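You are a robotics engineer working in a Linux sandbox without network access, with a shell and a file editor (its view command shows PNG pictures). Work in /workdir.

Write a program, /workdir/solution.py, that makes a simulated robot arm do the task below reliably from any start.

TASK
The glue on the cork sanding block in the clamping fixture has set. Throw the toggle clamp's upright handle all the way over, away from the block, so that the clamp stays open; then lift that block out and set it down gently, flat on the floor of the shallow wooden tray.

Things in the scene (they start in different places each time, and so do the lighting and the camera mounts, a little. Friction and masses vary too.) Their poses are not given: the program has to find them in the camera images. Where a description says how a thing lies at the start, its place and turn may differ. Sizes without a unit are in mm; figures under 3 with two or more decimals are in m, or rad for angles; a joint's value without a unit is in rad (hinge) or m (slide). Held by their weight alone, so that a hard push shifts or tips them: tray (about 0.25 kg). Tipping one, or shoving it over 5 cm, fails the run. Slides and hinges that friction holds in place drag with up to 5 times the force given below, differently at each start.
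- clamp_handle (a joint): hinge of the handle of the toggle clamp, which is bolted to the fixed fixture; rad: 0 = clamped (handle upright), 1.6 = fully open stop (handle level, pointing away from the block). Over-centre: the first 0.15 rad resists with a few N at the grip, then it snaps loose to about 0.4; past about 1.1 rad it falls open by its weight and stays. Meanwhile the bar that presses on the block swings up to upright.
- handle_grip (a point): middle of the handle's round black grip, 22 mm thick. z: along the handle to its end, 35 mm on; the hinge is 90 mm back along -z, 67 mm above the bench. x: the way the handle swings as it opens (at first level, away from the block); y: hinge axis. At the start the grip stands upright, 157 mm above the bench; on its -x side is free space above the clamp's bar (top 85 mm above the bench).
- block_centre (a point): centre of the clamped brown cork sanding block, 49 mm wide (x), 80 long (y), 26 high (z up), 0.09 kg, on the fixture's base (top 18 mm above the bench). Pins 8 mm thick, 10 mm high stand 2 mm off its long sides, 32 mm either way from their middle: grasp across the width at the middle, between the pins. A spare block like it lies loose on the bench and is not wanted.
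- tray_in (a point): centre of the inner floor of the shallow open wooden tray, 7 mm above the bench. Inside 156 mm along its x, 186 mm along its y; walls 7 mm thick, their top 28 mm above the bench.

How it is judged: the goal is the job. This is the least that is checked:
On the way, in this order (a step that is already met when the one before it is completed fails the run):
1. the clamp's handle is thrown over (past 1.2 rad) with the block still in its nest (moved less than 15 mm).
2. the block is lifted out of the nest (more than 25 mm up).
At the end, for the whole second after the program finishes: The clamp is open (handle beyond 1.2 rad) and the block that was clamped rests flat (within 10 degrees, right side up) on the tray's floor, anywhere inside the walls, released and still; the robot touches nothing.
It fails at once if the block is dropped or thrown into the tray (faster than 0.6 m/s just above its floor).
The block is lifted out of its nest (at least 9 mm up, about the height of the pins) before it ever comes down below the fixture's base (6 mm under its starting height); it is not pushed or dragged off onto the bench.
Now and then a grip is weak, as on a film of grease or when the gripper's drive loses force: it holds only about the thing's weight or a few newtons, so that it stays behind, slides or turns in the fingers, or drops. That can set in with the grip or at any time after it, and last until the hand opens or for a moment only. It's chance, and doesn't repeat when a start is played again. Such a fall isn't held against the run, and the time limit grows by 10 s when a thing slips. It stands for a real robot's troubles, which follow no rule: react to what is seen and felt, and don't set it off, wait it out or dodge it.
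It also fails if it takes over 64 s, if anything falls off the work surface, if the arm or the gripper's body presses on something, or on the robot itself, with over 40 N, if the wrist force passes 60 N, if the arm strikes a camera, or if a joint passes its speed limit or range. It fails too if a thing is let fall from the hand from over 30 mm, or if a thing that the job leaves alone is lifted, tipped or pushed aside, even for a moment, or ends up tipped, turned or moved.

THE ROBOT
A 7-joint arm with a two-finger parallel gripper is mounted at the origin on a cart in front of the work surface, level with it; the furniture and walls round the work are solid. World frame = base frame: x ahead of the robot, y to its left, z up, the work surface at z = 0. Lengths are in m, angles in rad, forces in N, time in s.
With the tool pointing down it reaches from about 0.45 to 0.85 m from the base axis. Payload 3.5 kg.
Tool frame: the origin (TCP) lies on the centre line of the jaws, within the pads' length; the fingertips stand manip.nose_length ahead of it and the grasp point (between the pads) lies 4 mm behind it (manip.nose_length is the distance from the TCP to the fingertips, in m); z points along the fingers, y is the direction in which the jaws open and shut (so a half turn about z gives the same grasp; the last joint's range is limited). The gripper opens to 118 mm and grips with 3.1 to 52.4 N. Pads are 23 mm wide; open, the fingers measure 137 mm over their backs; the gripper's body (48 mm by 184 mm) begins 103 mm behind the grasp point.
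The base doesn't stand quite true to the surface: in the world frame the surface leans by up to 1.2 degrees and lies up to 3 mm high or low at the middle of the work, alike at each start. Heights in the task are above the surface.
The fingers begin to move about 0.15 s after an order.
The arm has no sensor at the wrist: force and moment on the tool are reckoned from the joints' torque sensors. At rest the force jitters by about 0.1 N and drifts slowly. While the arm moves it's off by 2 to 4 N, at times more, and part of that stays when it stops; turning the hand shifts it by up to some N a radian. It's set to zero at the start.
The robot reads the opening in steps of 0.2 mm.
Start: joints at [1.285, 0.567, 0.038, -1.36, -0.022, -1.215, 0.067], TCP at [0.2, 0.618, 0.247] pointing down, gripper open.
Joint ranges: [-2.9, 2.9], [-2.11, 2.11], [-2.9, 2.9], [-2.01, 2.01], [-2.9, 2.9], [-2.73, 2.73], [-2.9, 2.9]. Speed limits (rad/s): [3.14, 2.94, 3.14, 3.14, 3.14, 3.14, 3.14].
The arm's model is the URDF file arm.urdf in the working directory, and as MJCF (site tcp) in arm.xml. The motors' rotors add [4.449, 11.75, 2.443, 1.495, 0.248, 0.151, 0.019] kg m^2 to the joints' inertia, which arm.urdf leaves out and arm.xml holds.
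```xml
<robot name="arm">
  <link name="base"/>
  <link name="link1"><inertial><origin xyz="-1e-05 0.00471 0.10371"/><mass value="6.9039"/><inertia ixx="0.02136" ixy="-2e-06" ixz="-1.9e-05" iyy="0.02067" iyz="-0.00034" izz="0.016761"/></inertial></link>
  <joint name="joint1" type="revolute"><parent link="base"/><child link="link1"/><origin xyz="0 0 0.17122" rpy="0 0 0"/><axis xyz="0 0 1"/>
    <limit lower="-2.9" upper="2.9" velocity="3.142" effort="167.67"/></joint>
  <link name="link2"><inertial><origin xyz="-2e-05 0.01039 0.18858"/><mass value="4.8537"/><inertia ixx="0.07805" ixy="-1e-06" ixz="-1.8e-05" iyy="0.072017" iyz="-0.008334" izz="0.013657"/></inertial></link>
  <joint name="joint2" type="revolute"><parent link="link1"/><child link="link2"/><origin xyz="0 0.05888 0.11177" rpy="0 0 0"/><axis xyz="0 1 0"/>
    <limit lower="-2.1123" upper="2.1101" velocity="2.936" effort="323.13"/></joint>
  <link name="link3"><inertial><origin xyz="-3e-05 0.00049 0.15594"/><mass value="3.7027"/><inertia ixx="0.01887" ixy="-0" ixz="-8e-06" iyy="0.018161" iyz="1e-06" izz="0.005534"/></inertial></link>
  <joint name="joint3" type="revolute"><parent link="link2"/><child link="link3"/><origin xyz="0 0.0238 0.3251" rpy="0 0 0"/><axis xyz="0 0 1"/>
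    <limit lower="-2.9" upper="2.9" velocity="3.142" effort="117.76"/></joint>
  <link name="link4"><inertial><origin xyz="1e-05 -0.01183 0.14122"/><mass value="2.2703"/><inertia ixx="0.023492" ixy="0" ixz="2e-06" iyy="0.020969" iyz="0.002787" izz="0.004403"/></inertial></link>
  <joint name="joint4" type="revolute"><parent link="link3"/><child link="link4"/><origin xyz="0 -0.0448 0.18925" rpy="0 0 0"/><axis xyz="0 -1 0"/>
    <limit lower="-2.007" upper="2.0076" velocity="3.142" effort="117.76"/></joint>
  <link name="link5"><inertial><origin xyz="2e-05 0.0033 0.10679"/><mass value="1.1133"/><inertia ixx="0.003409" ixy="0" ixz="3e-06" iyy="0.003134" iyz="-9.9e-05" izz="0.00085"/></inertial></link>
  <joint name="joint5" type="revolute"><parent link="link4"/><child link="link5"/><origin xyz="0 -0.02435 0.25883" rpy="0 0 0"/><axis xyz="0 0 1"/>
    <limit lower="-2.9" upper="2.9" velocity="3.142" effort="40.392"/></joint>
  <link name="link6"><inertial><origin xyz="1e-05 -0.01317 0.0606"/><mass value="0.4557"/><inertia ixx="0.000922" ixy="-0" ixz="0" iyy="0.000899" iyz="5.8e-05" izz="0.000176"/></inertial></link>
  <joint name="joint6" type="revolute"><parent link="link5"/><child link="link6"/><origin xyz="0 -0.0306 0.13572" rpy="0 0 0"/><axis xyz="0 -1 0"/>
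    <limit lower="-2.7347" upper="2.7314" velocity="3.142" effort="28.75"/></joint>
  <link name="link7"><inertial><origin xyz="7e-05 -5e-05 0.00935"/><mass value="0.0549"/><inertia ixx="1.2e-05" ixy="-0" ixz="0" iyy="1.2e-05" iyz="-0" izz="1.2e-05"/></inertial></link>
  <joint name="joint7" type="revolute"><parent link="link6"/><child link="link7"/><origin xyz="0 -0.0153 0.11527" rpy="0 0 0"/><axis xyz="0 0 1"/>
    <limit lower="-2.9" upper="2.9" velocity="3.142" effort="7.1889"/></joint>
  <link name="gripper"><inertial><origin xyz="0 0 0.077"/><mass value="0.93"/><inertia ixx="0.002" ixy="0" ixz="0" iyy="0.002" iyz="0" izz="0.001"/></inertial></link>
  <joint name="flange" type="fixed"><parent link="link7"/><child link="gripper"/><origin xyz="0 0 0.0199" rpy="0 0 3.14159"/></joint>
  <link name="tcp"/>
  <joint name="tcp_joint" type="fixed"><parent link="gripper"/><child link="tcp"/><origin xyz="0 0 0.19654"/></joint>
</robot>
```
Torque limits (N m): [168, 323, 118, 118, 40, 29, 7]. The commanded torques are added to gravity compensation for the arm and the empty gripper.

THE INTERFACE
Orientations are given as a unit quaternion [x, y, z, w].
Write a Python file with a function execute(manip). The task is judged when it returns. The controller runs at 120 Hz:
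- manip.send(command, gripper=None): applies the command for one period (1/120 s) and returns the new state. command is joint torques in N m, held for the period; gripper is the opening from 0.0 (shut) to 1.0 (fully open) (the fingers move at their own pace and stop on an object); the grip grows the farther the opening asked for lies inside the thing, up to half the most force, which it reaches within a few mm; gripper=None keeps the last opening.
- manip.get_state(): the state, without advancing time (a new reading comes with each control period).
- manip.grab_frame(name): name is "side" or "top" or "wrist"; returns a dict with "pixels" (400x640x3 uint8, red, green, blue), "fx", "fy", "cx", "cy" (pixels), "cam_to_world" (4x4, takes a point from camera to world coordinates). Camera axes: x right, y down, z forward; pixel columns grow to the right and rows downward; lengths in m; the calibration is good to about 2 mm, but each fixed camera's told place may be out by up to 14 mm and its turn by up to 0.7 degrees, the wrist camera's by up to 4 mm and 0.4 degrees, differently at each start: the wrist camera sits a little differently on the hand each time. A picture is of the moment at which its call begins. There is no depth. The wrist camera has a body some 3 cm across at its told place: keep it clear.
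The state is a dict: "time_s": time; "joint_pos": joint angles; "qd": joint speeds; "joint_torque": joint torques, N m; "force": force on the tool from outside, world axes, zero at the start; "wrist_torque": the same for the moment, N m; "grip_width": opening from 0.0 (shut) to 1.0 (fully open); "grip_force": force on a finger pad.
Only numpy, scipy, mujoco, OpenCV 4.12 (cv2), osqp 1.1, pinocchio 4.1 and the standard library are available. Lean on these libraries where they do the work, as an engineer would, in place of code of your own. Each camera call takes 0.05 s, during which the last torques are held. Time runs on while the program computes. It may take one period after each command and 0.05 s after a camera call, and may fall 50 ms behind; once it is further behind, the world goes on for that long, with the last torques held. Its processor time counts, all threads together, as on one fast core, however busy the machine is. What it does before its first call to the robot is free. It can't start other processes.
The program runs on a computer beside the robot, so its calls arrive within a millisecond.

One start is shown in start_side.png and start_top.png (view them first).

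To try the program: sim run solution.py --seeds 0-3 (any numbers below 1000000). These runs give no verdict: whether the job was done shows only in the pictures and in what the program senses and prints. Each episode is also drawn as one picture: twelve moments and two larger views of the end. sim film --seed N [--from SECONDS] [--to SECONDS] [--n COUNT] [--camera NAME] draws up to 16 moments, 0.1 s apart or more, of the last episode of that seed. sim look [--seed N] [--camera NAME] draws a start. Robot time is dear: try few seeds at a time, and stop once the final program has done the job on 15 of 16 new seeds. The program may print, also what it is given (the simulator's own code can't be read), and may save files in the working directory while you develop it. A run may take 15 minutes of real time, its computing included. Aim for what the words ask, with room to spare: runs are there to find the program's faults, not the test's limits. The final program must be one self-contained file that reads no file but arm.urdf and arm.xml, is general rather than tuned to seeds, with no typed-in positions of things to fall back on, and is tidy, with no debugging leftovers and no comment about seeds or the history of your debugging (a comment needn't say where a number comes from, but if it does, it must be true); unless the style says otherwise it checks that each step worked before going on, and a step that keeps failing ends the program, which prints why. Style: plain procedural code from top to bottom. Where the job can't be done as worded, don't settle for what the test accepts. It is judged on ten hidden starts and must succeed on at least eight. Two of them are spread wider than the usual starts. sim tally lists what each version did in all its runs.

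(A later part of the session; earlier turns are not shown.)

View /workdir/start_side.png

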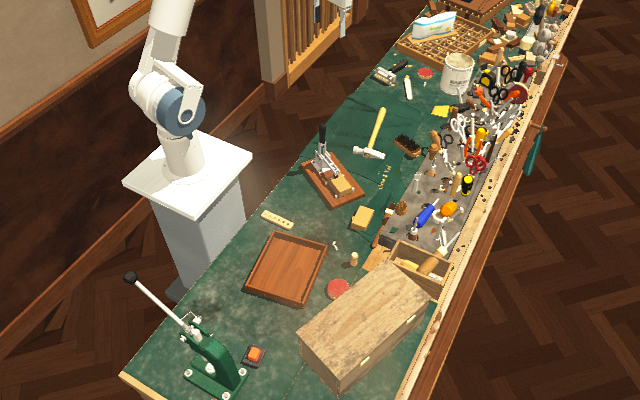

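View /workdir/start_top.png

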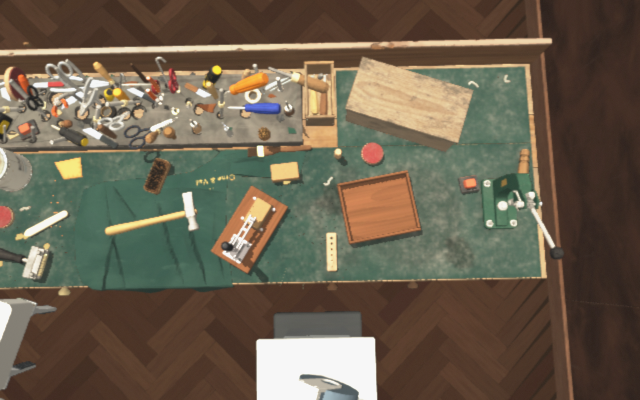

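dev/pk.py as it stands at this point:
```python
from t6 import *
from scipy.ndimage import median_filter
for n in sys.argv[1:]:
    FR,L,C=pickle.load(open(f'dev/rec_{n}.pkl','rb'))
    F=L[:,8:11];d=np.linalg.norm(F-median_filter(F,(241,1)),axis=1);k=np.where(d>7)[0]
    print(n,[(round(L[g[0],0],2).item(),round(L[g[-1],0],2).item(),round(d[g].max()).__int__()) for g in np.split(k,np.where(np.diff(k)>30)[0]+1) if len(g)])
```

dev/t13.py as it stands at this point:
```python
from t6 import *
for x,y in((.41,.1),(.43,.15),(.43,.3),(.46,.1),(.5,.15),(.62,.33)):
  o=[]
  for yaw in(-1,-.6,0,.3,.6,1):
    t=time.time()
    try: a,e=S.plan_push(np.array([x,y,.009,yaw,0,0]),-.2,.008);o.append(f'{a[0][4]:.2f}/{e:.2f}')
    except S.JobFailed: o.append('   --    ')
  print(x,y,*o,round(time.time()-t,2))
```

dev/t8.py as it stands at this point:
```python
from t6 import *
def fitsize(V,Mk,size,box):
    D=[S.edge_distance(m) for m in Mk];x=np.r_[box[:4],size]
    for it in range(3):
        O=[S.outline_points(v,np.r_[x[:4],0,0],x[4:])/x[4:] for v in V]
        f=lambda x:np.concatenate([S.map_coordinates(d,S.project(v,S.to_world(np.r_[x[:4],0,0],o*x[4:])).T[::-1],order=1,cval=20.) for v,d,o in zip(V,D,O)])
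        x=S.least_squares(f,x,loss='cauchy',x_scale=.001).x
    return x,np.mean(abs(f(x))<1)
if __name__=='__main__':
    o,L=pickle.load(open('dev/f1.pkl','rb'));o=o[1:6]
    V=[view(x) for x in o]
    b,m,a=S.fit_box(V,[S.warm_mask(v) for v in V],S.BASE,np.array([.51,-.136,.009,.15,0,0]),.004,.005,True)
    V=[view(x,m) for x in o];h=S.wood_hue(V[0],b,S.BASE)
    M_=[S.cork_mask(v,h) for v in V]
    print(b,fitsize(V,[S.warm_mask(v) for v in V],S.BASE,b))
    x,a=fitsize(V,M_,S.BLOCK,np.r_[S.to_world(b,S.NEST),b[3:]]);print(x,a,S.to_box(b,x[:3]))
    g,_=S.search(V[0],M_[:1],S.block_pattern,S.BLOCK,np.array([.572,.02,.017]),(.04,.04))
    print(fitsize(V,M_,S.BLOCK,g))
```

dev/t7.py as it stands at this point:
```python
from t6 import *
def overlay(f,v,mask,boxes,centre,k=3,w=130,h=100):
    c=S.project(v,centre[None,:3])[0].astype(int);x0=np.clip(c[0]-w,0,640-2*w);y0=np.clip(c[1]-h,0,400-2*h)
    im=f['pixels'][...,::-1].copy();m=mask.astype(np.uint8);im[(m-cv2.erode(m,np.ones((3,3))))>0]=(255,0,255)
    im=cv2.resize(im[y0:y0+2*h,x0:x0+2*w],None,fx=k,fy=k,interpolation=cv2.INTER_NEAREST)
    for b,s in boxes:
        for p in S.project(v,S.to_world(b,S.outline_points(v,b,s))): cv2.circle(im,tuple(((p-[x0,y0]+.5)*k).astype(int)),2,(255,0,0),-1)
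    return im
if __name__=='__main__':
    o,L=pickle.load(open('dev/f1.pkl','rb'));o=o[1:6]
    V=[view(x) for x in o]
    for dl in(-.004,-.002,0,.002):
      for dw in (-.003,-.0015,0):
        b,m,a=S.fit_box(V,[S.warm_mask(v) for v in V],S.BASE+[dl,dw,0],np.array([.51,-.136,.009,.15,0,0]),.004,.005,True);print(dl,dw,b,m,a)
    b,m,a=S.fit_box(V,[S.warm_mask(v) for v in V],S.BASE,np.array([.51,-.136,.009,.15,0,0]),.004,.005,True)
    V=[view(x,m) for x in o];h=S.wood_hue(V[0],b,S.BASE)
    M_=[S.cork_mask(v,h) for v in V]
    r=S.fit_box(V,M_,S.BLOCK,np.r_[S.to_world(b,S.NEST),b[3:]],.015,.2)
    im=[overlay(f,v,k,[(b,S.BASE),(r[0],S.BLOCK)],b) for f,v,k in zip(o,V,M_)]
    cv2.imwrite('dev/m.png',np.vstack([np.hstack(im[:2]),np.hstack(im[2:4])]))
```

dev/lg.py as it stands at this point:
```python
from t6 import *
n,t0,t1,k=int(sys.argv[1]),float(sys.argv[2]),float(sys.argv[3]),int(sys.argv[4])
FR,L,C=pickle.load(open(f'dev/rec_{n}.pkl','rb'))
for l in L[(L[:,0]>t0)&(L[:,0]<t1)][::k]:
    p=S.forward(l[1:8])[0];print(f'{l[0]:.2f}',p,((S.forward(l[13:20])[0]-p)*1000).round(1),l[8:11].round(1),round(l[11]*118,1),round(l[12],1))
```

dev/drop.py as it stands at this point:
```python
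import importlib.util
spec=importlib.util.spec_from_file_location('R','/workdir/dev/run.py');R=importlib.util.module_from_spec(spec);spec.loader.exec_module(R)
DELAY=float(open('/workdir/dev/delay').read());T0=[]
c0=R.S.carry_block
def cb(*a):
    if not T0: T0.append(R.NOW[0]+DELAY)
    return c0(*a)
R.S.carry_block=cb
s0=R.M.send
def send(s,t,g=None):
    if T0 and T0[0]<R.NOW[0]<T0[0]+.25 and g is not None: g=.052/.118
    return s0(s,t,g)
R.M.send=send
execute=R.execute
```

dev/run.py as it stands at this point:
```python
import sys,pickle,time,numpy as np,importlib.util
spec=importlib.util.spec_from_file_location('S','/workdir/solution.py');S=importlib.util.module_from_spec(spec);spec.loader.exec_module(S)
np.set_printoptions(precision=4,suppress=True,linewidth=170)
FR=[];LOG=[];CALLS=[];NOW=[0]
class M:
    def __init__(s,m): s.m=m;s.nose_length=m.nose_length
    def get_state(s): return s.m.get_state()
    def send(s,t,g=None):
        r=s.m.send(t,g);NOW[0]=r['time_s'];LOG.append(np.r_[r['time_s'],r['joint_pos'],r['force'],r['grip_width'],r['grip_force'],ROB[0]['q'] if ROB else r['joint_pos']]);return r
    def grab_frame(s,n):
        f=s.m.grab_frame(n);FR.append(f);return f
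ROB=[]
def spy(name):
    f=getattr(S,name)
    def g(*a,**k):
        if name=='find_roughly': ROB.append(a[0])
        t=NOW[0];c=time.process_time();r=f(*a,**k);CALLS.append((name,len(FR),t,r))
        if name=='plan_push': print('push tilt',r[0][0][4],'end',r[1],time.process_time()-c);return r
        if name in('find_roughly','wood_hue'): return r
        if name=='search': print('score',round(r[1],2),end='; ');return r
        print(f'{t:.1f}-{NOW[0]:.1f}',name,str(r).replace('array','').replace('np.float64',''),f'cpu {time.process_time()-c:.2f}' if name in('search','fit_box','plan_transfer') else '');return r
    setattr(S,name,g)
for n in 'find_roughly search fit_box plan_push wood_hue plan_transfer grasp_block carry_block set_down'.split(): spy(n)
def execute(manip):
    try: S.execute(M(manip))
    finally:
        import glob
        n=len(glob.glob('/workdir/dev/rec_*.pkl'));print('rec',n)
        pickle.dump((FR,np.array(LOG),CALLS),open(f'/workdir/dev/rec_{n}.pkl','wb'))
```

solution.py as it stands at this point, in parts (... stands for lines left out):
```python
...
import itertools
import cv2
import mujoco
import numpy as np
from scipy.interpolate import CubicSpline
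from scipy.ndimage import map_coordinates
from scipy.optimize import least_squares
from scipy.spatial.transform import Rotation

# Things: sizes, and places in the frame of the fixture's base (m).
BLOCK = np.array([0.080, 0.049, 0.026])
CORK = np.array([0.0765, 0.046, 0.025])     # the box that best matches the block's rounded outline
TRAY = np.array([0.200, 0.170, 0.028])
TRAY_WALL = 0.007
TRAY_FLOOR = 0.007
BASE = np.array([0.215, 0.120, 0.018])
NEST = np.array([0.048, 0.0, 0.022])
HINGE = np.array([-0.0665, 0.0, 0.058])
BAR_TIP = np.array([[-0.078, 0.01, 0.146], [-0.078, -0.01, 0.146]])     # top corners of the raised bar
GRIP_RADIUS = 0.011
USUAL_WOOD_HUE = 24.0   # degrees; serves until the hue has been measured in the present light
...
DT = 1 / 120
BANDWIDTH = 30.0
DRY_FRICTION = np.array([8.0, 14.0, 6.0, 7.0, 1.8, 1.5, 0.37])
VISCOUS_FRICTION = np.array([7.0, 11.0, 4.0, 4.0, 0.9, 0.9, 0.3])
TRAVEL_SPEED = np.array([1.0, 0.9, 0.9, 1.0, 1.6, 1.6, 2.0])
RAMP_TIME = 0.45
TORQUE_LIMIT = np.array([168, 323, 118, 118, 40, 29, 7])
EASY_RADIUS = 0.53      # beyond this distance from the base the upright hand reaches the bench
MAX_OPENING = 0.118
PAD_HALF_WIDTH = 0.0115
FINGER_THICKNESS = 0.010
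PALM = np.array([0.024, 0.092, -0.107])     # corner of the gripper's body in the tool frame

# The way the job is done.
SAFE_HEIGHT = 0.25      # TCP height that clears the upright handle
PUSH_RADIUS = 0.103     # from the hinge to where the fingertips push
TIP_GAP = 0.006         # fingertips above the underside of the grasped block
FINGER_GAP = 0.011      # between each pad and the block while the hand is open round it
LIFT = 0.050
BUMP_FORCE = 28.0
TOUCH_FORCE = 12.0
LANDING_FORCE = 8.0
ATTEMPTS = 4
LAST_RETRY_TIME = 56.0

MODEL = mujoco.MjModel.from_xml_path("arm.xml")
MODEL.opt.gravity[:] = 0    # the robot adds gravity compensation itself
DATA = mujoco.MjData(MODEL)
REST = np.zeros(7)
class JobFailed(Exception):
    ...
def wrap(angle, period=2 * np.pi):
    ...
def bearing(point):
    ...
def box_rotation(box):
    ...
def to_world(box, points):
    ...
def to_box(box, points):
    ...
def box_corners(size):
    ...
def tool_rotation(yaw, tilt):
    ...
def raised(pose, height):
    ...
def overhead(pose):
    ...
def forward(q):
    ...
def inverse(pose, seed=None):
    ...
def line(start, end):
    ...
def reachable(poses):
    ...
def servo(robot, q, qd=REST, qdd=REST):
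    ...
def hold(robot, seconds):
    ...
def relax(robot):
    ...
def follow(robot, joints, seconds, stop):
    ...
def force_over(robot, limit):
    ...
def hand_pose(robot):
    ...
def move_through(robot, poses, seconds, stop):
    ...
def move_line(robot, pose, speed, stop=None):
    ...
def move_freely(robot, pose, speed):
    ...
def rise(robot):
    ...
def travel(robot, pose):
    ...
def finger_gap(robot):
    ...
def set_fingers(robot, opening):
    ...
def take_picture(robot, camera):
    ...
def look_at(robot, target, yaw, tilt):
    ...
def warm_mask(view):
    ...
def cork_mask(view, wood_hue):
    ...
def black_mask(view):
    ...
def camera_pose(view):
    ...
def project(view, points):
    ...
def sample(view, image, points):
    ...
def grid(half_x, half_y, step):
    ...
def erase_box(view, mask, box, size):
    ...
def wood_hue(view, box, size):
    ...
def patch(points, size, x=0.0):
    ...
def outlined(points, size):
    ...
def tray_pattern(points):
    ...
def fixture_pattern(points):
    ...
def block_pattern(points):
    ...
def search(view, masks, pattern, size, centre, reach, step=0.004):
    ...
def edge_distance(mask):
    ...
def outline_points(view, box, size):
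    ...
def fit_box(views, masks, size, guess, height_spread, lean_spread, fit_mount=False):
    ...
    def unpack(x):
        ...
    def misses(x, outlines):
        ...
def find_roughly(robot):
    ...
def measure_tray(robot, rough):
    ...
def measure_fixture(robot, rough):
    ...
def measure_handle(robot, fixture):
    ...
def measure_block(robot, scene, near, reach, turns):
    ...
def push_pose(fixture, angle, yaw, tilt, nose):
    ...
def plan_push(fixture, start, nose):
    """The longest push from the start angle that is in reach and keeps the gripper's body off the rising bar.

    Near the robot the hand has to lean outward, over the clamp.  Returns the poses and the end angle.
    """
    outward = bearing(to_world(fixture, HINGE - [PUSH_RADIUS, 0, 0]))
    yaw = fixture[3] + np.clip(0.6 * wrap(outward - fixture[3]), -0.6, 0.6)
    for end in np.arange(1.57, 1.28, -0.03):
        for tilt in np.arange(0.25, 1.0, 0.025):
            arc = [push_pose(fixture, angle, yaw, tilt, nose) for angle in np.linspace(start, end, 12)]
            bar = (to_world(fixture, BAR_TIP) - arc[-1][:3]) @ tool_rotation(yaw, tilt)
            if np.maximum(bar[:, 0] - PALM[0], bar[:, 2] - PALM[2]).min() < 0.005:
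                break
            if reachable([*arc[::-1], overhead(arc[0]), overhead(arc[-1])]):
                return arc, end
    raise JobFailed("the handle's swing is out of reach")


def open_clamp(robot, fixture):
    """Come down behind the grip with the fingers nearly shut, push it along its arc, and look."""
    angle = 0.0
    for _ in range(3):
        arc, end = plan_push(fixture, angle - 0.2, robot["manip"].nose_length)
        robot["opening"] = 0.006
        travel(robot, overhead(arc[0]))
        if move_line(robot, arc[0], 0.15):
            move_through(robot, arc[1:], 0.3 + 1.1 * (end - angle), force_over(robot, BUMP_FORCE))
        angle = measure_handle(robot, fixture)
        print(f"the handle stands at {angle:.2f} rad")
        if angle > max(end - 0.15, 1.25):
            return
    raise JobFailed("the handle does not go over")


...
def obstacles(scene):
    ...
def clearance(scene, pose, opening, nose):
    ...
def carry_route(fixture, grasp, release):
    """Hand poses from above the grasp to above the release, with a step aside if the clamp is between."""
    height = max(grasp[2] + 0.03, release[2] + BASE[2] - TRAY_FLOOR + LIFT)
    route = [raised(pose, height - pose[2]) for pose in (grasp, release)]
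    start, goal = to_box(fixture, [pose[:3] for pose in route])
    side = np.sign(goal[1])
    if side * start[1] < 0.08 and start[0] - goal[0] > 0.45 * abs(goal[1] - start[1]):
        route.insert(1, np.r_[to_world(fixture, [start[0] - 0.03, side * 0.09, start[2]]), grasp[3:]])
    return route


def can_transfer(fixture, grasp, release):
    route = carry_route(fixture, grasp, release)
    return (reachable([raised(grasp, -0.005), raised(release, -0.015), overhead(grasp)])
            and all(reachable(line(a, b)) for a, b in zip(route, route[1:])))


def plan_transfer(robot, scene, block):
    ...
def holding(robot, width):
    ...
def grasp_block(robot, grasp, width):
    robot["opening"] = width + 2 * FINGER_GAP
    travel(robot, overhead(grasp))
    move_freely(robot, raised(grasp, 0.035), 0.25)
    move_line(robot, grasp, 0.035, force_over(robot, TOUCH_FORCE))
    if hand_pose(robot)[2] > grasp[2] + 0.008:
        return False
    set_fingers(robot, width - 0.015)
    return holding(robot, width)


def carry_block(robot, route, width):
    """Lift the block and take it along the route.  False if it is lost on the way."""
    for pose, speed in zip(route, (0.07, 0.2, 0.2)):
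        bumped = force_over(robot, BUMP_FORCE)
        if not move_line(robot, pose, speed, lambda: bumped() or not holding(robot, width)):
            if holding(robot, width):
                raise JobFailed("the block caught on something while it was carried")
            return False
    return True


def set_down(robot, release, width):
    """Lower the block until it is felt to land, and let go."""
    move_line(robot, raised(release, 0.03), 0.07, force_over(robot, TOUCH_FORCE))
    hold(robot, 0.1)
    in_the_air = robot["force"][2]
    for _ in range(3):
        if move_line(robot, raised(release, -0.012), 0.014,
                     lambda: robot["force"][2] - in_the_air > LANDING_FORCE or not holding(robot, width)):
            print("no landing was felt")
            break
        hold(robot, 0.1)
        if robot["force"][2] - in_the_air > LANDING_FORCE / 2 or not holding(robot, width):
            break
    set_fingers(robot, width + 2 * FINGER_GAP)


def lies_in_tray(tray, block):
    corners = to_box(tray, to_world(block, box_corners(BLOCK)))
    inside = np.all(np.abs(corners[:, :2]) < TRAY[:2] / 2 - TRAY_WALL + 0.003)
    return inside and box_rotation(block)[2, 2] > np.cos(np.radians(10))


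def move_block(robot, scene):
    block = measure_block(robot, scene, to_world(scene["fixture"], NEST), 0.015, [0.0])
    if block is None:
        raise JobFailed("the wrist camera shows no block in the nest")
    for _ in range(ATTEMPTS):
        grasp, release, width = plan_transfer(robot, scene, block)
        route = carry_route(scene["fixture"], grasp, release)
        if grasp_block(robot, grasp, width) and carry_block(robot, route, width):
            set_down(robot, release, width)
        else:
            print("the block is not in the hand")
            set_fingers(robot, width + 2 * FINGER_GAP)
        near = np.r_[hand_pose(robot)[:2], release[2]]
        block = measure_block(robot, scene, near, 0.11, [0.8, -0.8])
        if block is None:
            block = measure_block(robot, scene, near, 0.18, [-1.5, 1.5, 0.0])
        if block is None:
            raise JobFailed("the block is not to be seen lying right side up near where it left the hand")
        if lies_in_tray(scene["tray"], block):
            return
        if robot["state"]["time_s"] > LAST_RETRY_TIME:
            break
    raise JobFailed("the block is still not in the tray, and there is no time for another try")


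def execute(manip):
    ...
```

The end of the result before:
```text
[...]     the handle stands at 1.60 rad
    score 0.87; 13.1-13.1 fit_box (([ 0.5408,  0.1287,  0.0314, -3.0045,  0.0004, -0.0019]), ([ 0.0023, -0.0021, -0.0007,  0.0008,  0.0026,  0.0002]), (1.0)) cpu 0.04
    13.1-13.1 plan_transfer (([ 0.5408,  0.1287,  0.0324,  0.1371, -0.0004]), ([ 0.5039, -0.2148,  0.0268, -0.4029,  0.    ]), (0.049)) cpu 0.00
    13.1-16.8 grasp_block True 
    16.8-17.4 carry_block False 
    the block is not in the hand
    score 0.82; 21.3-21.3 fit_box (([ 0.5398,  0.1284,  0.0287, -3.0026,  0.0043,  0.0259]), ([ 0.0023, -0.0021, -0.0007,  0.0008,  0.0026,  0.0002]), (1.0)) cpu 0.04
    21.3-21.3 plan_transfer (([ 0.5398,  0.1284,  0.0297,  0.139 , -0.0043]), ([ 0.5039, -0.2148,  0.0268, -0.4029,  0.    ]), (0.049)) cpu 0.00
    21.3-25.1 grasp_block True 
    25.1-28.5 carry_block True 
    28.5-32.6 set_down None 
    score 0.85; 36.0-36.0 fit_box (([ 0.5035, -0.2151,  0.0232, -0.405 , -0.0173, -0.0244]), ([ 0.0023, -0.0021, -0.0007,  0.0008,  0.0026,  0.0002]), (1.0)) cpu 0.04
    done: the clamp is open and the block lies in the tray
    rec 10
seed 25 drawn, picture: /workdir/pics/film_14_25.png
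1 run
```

```bash
cd /workdir; python3 dev/pk.py 8 9 10; python3 dev/lg.py 10 16.4 17.8 6; echo; python3 dev/lg.py 9 27.2 28.5 8;echo; python3 dev/lg.py 9 35.4 36.2 8
```

View /workdir/pics/film_13_24.png

```text
8 [(27.68, 27.68, 8), (35.03, 35.3, 26)]
9 [(12.04, 12.22, 39), (20.28, 20.3, 8), (35.73, 36.0, 16)]
10 [(31.99, 32.27, 19)]
16.41 [0.5412 0.1286 0.0328] [-0.4  0.1 -0.4] [-1.4  1.1  1.5] 71.0 0.0
16.46 [0.5411 0.1286 0.0328] [-0.4  0.1 -0.4] [-1.4  1.2  1.4] 71.0 0.0
16.51 [0.5411 0.1287 0.0328] [-0.4  0.  -0.4] [-1.5  1.1  1.5] 71.0 0.0
16.56 [0.5411 0.1286 0.0328] [-0.4  0.1 -0.4] [-1.5  1.1  1.4] 71.0 0.0
16.61 [0.5412 0.1286 0.0328] [-0.4  0.1 -0.4] [-1.5  1.2  1.5] 68.4 0.0
16.66 [0.5412 0.1287 0.0328] [-0.4  0.  -0.4] [-1.5  1.   1.4] 60.0 0.0
16.71 [0.5412 0.1286 0.0327] [-0.4  0.1 -0.4] [-1.5  1.1  1.5] 49.5 0.0
16.76 [0.5412 0.1286 0.0328] [-0.4  0.1 -0.4] [-1.6  0.7  2.1] 48.8 26.2
16.81 [0.5412 0.1286 0.0328] [-0.4  0.1 -0.4] [-1.7  0.8  2.4] 48.8 26.2
16.86 [0.5412 0.1286 0.0328] [-0.4  0.1 -0.4] [-1.7  0.7  2.3] 48.8 26.2
16.91 [0.5412 0.1286 0.0328] [-0.4  0.1 -0.3] [-2.   0.3  2.2] 48.8 26.2
16.96 [0.5412 0.1286 0.0328] [-0.4  0.1 -0. ] [-1.8  0.7  1.4] 49.1 4.7
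17.01 [0.5414 0.1287 0.0333] [-0.6 -0.   0.3] [-1.5  1.4  0.8] 49.1 2.5
17.06 [0.5413 0.1287 0.0348] [-0.5  0.   0.3] [-1.4  1.4  1.5] 49.1 2.3
17.11 [0.5408 0.1285 0.0371] [0.  0.2 0.4] [-0.5  1.5 -0.1] 49.1 2.3
17.16 [0.5401 0.1283 0.04  ] [0.7 0.4 0.4] [-3.   0.1  0.5] 49.1 2.3
17.21 [0.5398 0.1283 0.0434] [0.9 0.4 0.4] [-2.8  1.3  1.3] 49.1 2.3
17.26 [0.54   0.1283 0.0471] [0.8 0.4 0.2] [-0.3  1.7  0.2] 49.1 2.2
17.31 [0.5401 0.1283 0.0507] [0.7 0.4 0. ] [-2.2  1.8  1.6] 45.6 0.3
17.36 [0.5404 0.1284 0.0537] [-0.2 -0.  -0.9] [-1.   0.7  5.5] 38.1 0.0
17.41 [0.5403 0.1284 0.0535] [-0.1 -0.  -0.7] [1.6 1.9 3.2] 35.5 0.0
17.46 [0.5402 0.1283 0.0534] [-0.   0.  -0.6] [-0.5  2.3  0.9] 34.4 0.0
17.51 [0.5402 0.1283 0.0534] [ 0.   0.  -0.5] [-1.2  1.6  0.9] 34.4 0.0
17.56 [0.5402 0.1283 0.0534] [ 0.   0.  -0.5] [-1.   1.6  0.8] 40.7 0.0
17.61 [0.5401 0.1283 0.0532] [ 0.1  0.  -0.4] [-0.9  1.7  0.9] 50.3 0.0
17.66 [0.5401 0.1283 0.0531] [ 0.1  0.1 -0.3] [-1.5  2.1  1.4] 61.3 0.0
17.71 [0.5401 0.1283 0.053 ] [ 0.2  0.1 -0.2] [-1.3  1.9  0.9] 67.6 0.0
17.76 [0.54   0.1283 0.053 ] [ 0.2  0.1 -0.2] [-1.3  2.   1.5] 69.7 0.0

27.21 [ 0.5059 -0.1422  0.0249] [-0.1 -0.1  0.3] [0.5 2.2 0.4] 71.0 0.0
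27.27 [ 0.5059 -0.1422  0.0226] [-0.1 -0.1  0.3] [-0.5  3.2  1.6] 71.0 0.0
27.34 [ 0.5059 -0.1423  0.0203] [-0.1 -0.1  0.3] [0.3 3.4 1.4] 71.0 0.0
27.41 [ 0.5059 -0.1423  0.0179] [-0.1 -0.1  0.3] [0.3 1.9 0.3] 71.0 0.0
27.48 [ 0.5059 -0.1423  0.0157] [-0.1 -0.   0.3] [-0.7  1.7  0.5] 71.0 0.0
27.54 [ 0.5059 -0.1423  0.0138] [-0.1 -0.   0.2] [1.1 1.7 2.1] 71.0 0.0
27.61 [ 0.5061 -0.1423  0.0126] [-0.3  0.   0. ] [0.4 2.  1.2] 71.0 0.0
27.68 [ 0.5061 -0.1424  0.012 ] [-0.4  0.  -0.1] [-0.1  2.2  0.6] 71.0 0.0
27.74 [ 0.5061 -0.1423  0.012 ] [-0.3  0.  -0.3] [0.  2.1 0.9] 71.0 0.0
27.81 [ 0.5061 -0.1423  0.012 ] [-0.3  0.  -0.3] [-0.   2.1  1.1] 71.0 0.0
27.88 [ 0.5061 -0.1424  0.012 ] [-0.4  0.  -0.3] [-0.2  2.2  1. ] 71.0 0.0
27.94 [ 0.5061 -0.1424  0.012 ] [-0.3  0.  -0.4] [-0.2  2.1  1.1] 71.0 0.0
28.01 [ 0.5061 -0.1424  0.012 ] [-0.3  0.  -0.3] [-0.2  2.2  1.1] 67.1 0.0
28.07 [ 0.5061 -0.1424  0.012 ] [-0.3  0.  -0.3] [-0.2  2.2  1.1] 54.9 0.0
28.14 [ 0.5062 -0.1424  0.012 ] [-0.4  0.  -0.4] [0.2 2.4 3.3] 49.1 26.1
28.21 [ 0.5061 -0.1424  0.012 ] [-0.4  0.  -0.3] [0.4 2.5 2.9] 49.1 26.1
28.27 [ 0.5062 -0.1423  0.012 ] [-0.4  0.  -0.3] [0.4 2.4 2.9] 49.1 26.1
28.34 [ 0.5062 -0.1424  0.012 ] [-0.4  0.  -0.1] [0.3 2.5 2.8] 49.1 26.1
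28.41 [ 0.5065 -0.1424  0.0128] [-0.7  0.1  0.3] [ 0.3  2.1 -2.1] 49.1 26.1
28.48 [ 0.5062 -0.1423  0.0152] [-0.4  0.   0.2] [ 0.   3.2 -1.6] 49.1 26.1

35.41 [0.4702 0.2712 0.0176] [-0.1  0.2  0.1] [-0.7  1.6 -1.3] 49.1 26.1
35.48 [0.4702 0.2713 0.0167] [-0.2  0.2  0. ] [-0.3  2.  -0.7] 49.1 26.1
35.54 [0.4702 0.2712 0.0158] [-0.2  0.2  0.1] [0.7 1.2 0.3] 49.1 26.1
35.61 [0.4702 0.2712 0.0148] [-0.2  0.2  0.1] [-0.   1.1  0.3] 49.1 26.1
35.67 [0.4702 0.2712 0.0139] [-0.2  0.2  0.1] [ 0.5  1.7 -0.5] 49.1 26.1
35.74 [0.4702 0.2712 0.0131] [-0.1  0.2 -0.1] [-0.9  0.6 13.8] 48.8 26.1
35.81 [0.4702 0.2712 0.0131] [-0. -0.  0.] [ 0.6  1.  12.7] 48.8 26.1
35.88 [0.4702 0.2712 0.0131] [-0.  0.  0.] [ 0.6  1.1 12.5] 48.8 26.1
35.94 [0.4702 0.2712 0.0131] [-0. -0.  0.] [ 0.6  1.1 12.4] 48.8 26.1
36.01 [0.4702 0.2712 0.013 ] [0.  0.  0.1] [2.5 1.8 3. ] 49.3 0.5
36.08 [0.4701 0.2711 0.013 ] [0.1 0.  0.2] [0.1 2.3 1.3] 58.3 0.0
36.14 [0.4701 0.2712 0.013 ] [0.1 0.  0.2] [0.5 2.  1.7] 67.8 0.0
```

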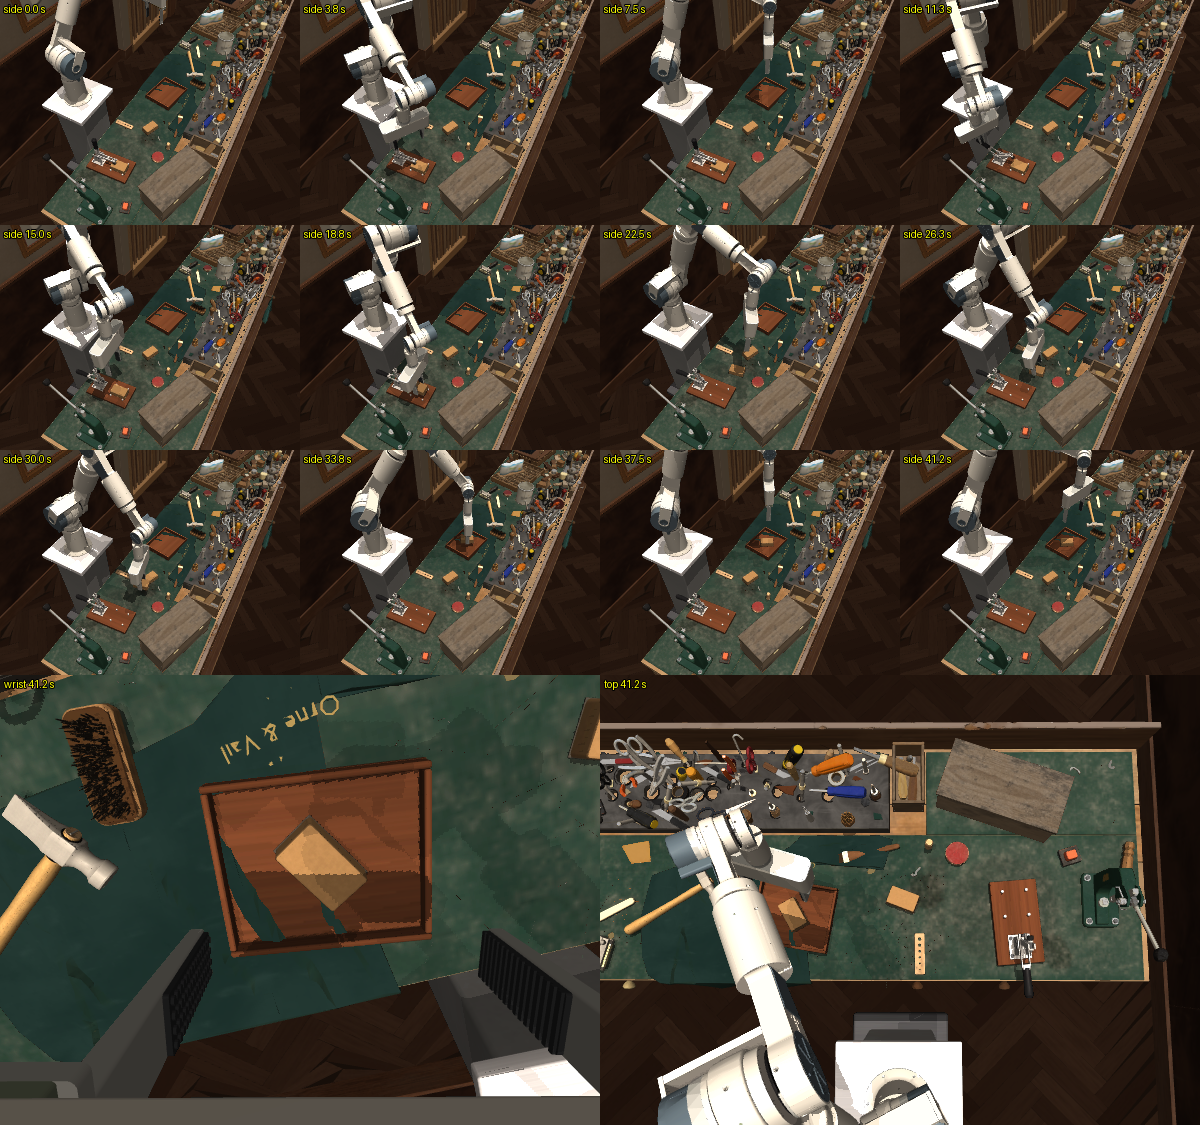

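```bash
cd /workdir; python3 - <<'E'
s=open('solution.py').read()
def rep(a,b):
    global s
    assert a in s,a
    s=s.replace(a,b)
def between(a,b,new):
    global s
    i=s.index(a);j=s.index(b,i);s=s[:i]+new+s[j:]
rep("np.arange(1.57, 1.28, -0.03)","np.arange(1.63, 1.28, -0.03)")
rep("for angle in np.linspace(start, end, 12)]","for angle in [*np.linspace(start, end - 0.15, 11), end]]")
rep("angle - 0.2,","min(angle, 1.2) - 0.2,")
between("        if move_line(robot, arc[0], 0.15):","        angle = measure_handle",'''        if (move_line(robot, arc[0], 0.15)
                and move_through(robot, arc[1:-1], 0.3 + max(end - angle, 0.2), force_over(robot, BUMP_FORCE))):
            move_line(robot, arc[-1], CREEP_SPEED, force_over(robot, LANDING_FORCE))
''')
rep("push it along its arc, and look.","push it round to its stop, and look.")
rep("max(end - 0.15, 1.25)","max(end - 0.2, 1.25)")
rep("raised(release, -0.012), 0.014","raised(release, -0.012), CREEP_SPEED")
rep("TIP_GAP = 0.006 ","TIP_GAP = 0.008 ")
rep("LIFT = 0.050\n","LIFT = 0.050\nCREEP_SPEED = 0.013\n")
rep("ATTEMPTS = 4","FIRM_GRIP = 12.0\nATTEMPTS = 4")
rep("""raised(grasp, 0.035), 0.25)
    move_line(robot, grasp, 0.035,""","""raised(grasp, 0.03), 0.25)
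    move_line(robot, grasp, 0.027,""")
between("def carry_block","def lies_in_tray",'''def move_loaded(robot, pose, speed, secure):
    """Straight move with the block in the hand; False as soon as secure() stops being true."""
    bumped = force_over(robot, BUMP_FORCE)
    arrived = move_line(robot, pose, speed, lambda: bumped() or not secure())
    if not arrived and bumped():
        raise JobFailed("the block caught on something while it was carried")
    return arrived


def lift_block(robot, pose, width):
    return move_loaded(robot, pose, 0.07, lambda: holding(robot, width) and robot["state"]["grip_force"] > FIRM_GRIP)


def carry_block(robot, route, width):
    return all(move_loaded(robot, pose, 0.2, lambda: holding(robot, width)) for pose in route)


def set_down(robot, pose, width):
    """Lower the block, expected to land with the hand at pose, until it is felt to land or is gone."""
    if hand_pose(robot)[2] > pose[2] + 0.035:
        move_line(robot, raised(pose, 0.03), 0.07, force_over(robot, TOUCH_FORCE))
    hold(robot, 0.1)
    in_the_air = robot["force"][2]

    def borne(force):
        return robot["force"][2] - in_the_air > force or not holding(robot, width)

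    for _ in range(3):
        if move_line(robot, raised(pose, -0.012), CREEP_SPEED, lambda: borne(LANDING_FORCE)):
            print("no landing was felt")
            return
        hold(robot, 0.1)
        if borne(LANDING_FORCE / 2):
            return


def transfer_block(robot, scene, block):
    """One try at taking the block to the tray.  Ends with the hand open where the block left it."""
    grasp, release, width = plan_transfer(robot, scene, block)
    route = carry_route(scene["fixture"], grasp, release)
    if not grasp_block(robot, grasp, width):
        print("the grasp missed")
    elif not lift_block(robot, route[0], width):
        print("the grip gave way on lifting")
        set_down(robot, grasp, width)
    elif not carry_block(robot, route[1:], width):
        print("the block fell on the way")
    else:
        set_down(robot, release, width)
    set_fingers(robot, width + 2 * FINGER_GAP)


''')
between("        grasp, release, width = plan_transfer(robot, scene, block)\n        route","        block = measure_block(robot, scene, near, 0.11",'''        transfer_block(robot, scene, block)
        near = np.r_[hand_pose(robot)[:2], scene["tray"][2] + TRAY_FLOOR]
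''')
between("    height = max(grasp[2] + 0.03","def can_transfer",'''    height = max(grasp[2] + 0.04, release[2] + BASE[2] - TRAY_FLOOR + LIFT)
    start, goal = to_box(fixture, [grasp[:3], release[:3]])
    side = np.sign(goal[1])
    between = side * start[1] < 0.08 and start[0] - goal[0] > 0.45 * abs(goal[1] - start[1])
    route = [grasp, release]
    if between and abs(goal[1]) > 0.09:
        route.insert(1, np.r_[to_world(fixture, [start[0] - 0.03, side * 0.09, 0]), grasp[3:]])
    elif between:
        height = SAFE_HEIGHT
    return [raised(pose, height - pose[2]) for pose in route]


''')
rep("with a step aside if the clamp is between.","round or over the clamp if it is between.")
open('solution.py','w').write(s)
E
python3 dev/t13.py
cat > dev/t14.py <<'E'
from t8 import *
for n in (8,10,9,4,5,6,7):
    FR,L,C=pickle.load(open(f'dev/rec_{n}.pkl','rb'))
    fits=[c for c in C if c[0]=='fit_box'];fx,m,_=fits[0][3];h=[c[3] for c in C if c[0]=='wood_hue'][1]
    c=fits[3];V=[view(FR[i],m) for i in(c[1]-2,c[1]-1)];Mk=[S.cork_mask(v,h) for v in V]
    ref=fx[2]+.022 if n in(8,10) else fits[1][3][0][2]+.006
    print(n,round(ref,4),[ (S.fit_box(V,Mk,np.array(s),c[3][0],.015,.2)[0][[2,4,5]]-[ref,0,0]).round(4) for s in([.0765,.046,.025],[.076,.0455,.024],[.076,.0455,.022],[.076,.046,.020])],fitsize(V,Mk,S.CORK,c[3][0])[0][[2,4,5,6]])
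E
python3 dev/t14.py
```

```text
0.41 0.1 0.45/1.63 0.60/1.63 0.83/1.51 0.88/1.51 0.83/1.54 0.70/1.60 0.03
0.43 0.15 0.25/1.63 0.43/1.63 0.65/1.54 0.73/1.51 0.70/1.54 0.58/1.63 0.01
0.43 0.3 0.25/1.63 0.25/1.63 0.33/1.63 0.43/1.63 0.48/1.63 0.43/1.63 0.01
0.46 0.1 0.25/1.63 0.43/1.63 0.63/1.57 0.65/1.54 0.63/1.60 0.50/1.63 0.01
0.5 0.15 0.25/1.63 0.25/1.63 0.43/1.63 0.48/1.63 0.45/1.63 0.33/1.63 0.01
0.62 0.33 0.25/1.63 0.25/1.63 0.25/1.63 0.25/1.63 0.25/1.63 0.25/1.63 0.0
8 0.0387 [array([0.0001, 0.0039, 0.0201]), array([0.0014, 0.0053, 0.0393]), array([0.0023, 0.0006, 0.0599]), array([ 0.0026, -0.009 ,  0.0441])] [0.0376 0.0768 0.0464 0.0269]
10 0.0304 [array([-0.0018,  0.0043,  0.0259]), array([-0.001 ,  0.0054,  0.0229]), array([0.0003, 0.0217, 0.0439]), array([-0.0005, -0.0007,  0.0336])] [0.0274 0.0764 0.0457 0.0307]
9 0.0159 [array([-0.0054,  0.0169,  0.0043]), array([-0.0041,  0.0189,  0.0018]), array([-0.0029,  0.0104,  0.0066]), array([-0.0029,  0.0072,  0.0016])] [0.0076 0.0758 0.046  0.0338]
4 0.0259 [array([-0.0025, -0.0299, -0.034 ]), array([-0.0013, -0.0282, -0.0222]), array([ 0.    , -0.0249, -0.0381]), array([ 0.0002, -0.0048, -0.0333])] [0.0205 0.0765 0.0462 0.0327]
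5 0.0197 [array([-0.0027,  0.021 ,  0.0246]), array([-0.0018,  0.02  ,  0.0358]), array([-0.0006,  0.0168,  0.0168]), array([-0.    ,  0.0158,  0.0377])] [0.0147 0.0757 0.0453 0.0339]
6 0.0203 [array([-0.0007,  0.0157,  0.0203]), array([0.0004, 0.0128, 0.027 ]), array([0.0012, 0.0102, 0.0233]), array([ 0.0019, -0.0007,  0.0134])] [0.0176 0.0758 0.0452 0.0342]
7 0.0179 [array([-0.0041,  0.0139,  0.0267]), array([-0.0032,  0.012 ,  0.0277]), array([-0.0022,  0.0039,  0.0298]), array([-0.0015, -0.0066,  0.0405])] [0.0115 0.076  0.0456 0.0333]
```

```bash
cd /workdir; sed -i 's/CORK = np.array(\[0.0765, 0.046, 0.025\]) /CORK = np.array([0.076, 0.0455, 0.023]) /' solution.py
cat > dev/drop.py <<'E'
import importlib.util,numpy as np
spec=importlib.util.spec_from_file_location('R','/workdir/dev/run.py');R=importlib.util.module_from_spec(spec);spec.loader.exec_module(R)
S=R.S;MODE,D=open('/workdir/dev/delay').read().split();D=float(D);T0=[];SC=[];ON=[]
c0=S.carry_block;m0=S.move_block
def cb(*a): ON.append(1);return c0(*a)
def mb(r,sc): SC.append(sc);return m0(r,sc)
S.carry_block=cb;S.move_block=mb
s0=R.M.send
def send(s,t,g=None):
    if ON and not T0:
        p=S.forward(R.ROB[0]['q'])[0]
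        d=(np.abs(S.to_box(SC[0]['tray'],p)[:2])-S.TRAY[:2]/2).max() if MODE=='wall' else abs(p[1]-SC[0]['spares'][0][1])
        if d<D: T0.append(R.NOW[0])
    if T0 and T0[0]<R.NOW[0]<T0[0]+.25 and g is not None: g=.052/.118
    return s0(s,t,g)
R.M.send=send
execute=R.execute
E
sed -i 's/carry_block set_down/lift_block carry_block set_down/' dev/run.py
echo wall 0.06 > dev/delay; sim run dev/drop.py --seeds 26; echo wall 0.04 > dev/delay; sim run dev/drop.py --seeds 27;  echo spare 0.07 > dev/delay; sim run dev/drop.py --seeds 25
```

```text
seed 26: ran (30.78 s, 0.75 s of it while the program computed)
  peaks (forces smoothed over 0.04 s; joint_speed as a share of its limit): {'wrist_N': 11.45, 'joint_speed': 0.66}
  printed:
    score 0.86; score 0.78; score 0.86; score 0.82; 4.2-4.2 fit_box (([ 0.5305,  0.1553,  0.0076, -0.0562, -0.0002, -0.0001]), ([ 0.0013, -0.0046, -0.0025,  0.0014,  0.0005, -0.0004]), (0.9572649572649573)) cpu 0.19
    score 0.84; 5.7-5.7 fit_box (([ 0.4648, -0.2413,  0.0199, -1.7086, -0.0001, -0.0009]), ([ 0.0013, -0.0046, -0.0025,  0.0014,  0.0005, -0.0004]), (1.0)) cpu 0.06
    push tilt 0.32500000000000007 end 1.63 0.003907544999999679
    the handle stands at 1.60 rad
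    score 0.84; 14.3-14.3 fit_box (([ 0.5791,  0.1535,  0.0297, -0.0564,  0.0006, -0.    ]), ([ 0.0013, -0.0046, -0.0025,  0.0014,  0.0005, -0.0004]), (1.0)) cpu 0.02
    14.3-14.3 plan_transfer (([ 0.5791,  0.1535,  0.0327, -0.0564,  0.0006]), ([ 0.4648, -0.2413,  0.0289, -0.4789,  0.    ]), (0.049)) cpu 0.00
    14.3-18.2 grasp_block True 
    18.2-19.5 lift_block True 
    19.5-21.5 carry_block False 
    the block fell on the way
    score 0.7; 25.2-25.2 fit_box (([ 0.5167, -0.1178,  0.0251, -0.2114, -0.0086, -0.0515]), ([ 0.0013, -0.0046, -0.0025,  0.0014,  0.0005, -0.0004]), (0.2777777777777778)) cpu 0.08
    score 0.52; 29.3-29.3 fit_box (([ 0.5181, -0.1158,  0.0293, -0.5408, -0.0208, -0.0375]), ([ 0.0013, -0.0046, -0.0025,  0.0014,  0.0005, -0.0004]), (0.2851851851851852)) cpu 0.06
    stopped: the block is not to be seen lying right side up near where it left the hand
    rec 11
seed 26 drawn, picture: /workdir/pics/film_15_26.png
1 run
seed 27: ran (26.32 s, 0.8 s of it while the program computed)
  peaks (forces smoothed over 0.04 s; joint_speed as a share of its limit): {'wrist_N': 10.39, 'joint_speed': 0.66}
  printed:
    score 0.84; score 0.78; score 0.86; score 0.88; 4.0-4.0 fit_box (([ 0.4753,  0.2833,  0.0051,  0.1324,  0.0003, -0.0001]), ([-0.0026, -0.0003, -0.0022,  0.0005, -0.002 , -0.0009]), (0.9444444444444444)) cpu 0.19
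    score 0.89; 5.4-5.4 fit_box (([ 0.5659, -0.1019,  0.0174,  1.5456,  0.0002,  0.0003]), ([-0.0026, -0.0003, -0.0022,  0.0005, -0.002 , -0.0009]), (1.0)) cpu 0.02
    push tilt 0.30000000000000004 end 1.63 0.004000615000000041
    the handle stands at 1.60 rad
    score 0.82; 13.9-13.9 fit_box (([ 0.5233,  0.2905,  0.0279, -2.9977,  0.0001, -0.0012]), ([-0.0026, -0.0003, -0.0022,  0.0005, -0.002 , -0.0009]), (1.0)) cpu 0.03
    13.9-13.9 plan_transfer (([ 0.5233,  0.2905,  0.0309,  0.1439, -0.0001]), ([ 0.5659, -0.1019,  0.0264, -0.1781,  0.    ]), (0.049)) cpu 0.00
    13.9-17.8 grasp_block True 
    17.8-19.1 lift_block True 
    19.1-21.1 carry_block False 
    the block fell on the way
    score 0.86; 24.9-24.9 fit_box (([ 0.5531, -0.076 ,  0.027 , -0.1198,  0.0015, -0.0209]), ([-0.0026, -0.0003, -0.0022,  0.0005, -0.002 , -0.0009]), (0.9944444444444445)) cpu 0.04
    done: the clamp is open and the block lies in the tray
    rec 12
seed 27 drawn, picture: /workdir/pics/film_16_27.png
1 run
seed 25: ran (40.3 s, 0.68 s of it while the program computed)
  peaks (forces smoothed over 0.04 s; joint_speed as a share of its limit): {'wrist_N': 11.63, 'joint_speed': 0.65}
  printed:
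    score 0.84; score 0.85; score 0.83; score 0.9; 4.3-4.3 fit_box (([ 0.4923,  0.1219,  0.0084,  0.1324,  0.0009, -0.0002]), ([ 0.0023, -0.0021, -0.0007,  0.0008,  0.0026,  0.0002]), (0.9401709401709402)) cpu 0.11
    score 0.86; 5.5-5.5 fit_box (([ 0.5038, -0.2148,  0.0193, -1.4546, -0.0001, -0.0005]), ([ 0.0023, -0.0021, -0.0007,  0.0008,  0.0026,  0.0002]), (1.0)) cpu 0.02
    push tilt 0.5250000000000002 end 1.63 0.011743720999999985
    the handle stands at 1.60 rad
    score 0.85; 14.2-14.2 fit_box (([ 0.5409,  0.1286,  0.0314, -3.0053, -0.0002, -0.0037]), ([ 0.0023, -0.0021, -0.0007,  0.0008,  0.0026,  0.0002]), (1.0)) cpu 0.03
    14.2-14.2 plan_transfer (([0.5409, 0.1286, 0.0344, 0.1363, 0.0002]), ([ 0.5038, -0.2148,  0.0283, -0.4029,  0.    ]), (0.049)) cpu 0.00
    14.2-18.1 grasp_block True 
    18.1-19.3 lift_block True 
    19.3-20.4 carry_block False 
    the block fell on the way
    score 0.73; 24.2-24.2 fit_box (([ 0.483 ,  0.0145,  0.0181, -2.3168,  0.0243,  0.1119]), ([ 0.0023, -0.0021, -0.0007,  0.0008,  0.0026,  0.0002]), (0.8444444444444444)) cpu 0.07
    24.2-24.2 plan_transfer [([0.4727, 0.0034, 0.0233, 0.8248, 0.2258]), ([ 0.49  , -0.2089,  0.0309, -0.4029,  0.25  ]), (0.049)] cpu 0.04
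    24.2-28.5 grasp_block True 
    28.5-29.9 lift_block True 
    29.9-31.6 carry_block True 
    31.6-35.0 set_down None 
    score 0.83; 38.8-38.8 fit_box (([ 0.5036, -0.2149,  0.0252, -0.3964, -0.0178, -0.0285]), ([ 0.0023, -0.0021, -0.0007,  0.0008,  0.0026,  0.0002]), (0.9888888888888889)) cpu 0.04
    done: the clamp is open and the block lies in the tray
    rec 13
seed 25 drawn, picture: /workdir/pics/film_17_25.png
1 run
```

View /workdir/pics/film_15_26.png

```bash
cd /workdir; cat > dev/t15.py <<'E'
from t7 import *
ims=[]
for n in map(int,sys.argv[1:]):
    FR,L,C=pickle.load(open(f'dev/rec_{n}.pkl','rb'))
    fits=[c for c in C if c[0]=='fit_box'];fx,m,_=fits[0][3];h=[c[3] for c in C if c[0]=='wood_hue'][1]
    row=[]
    for c in (fits[3],fits[-1]):
      for i in (c[1]-2,c[1]-1):
        v=view(FR[i],m);row.append(overlay(FR[i],v,S.cork_mask(v,h),[(c[3][0],S.CORK)],c[3][0],2,110,100))
    ims.append(np.hstack(row))
cv2.imwrite('dev/m.png',np.vstack(ims))
E
python3 dev/t15.py 11 13
```

View /workdir/dev/m.png

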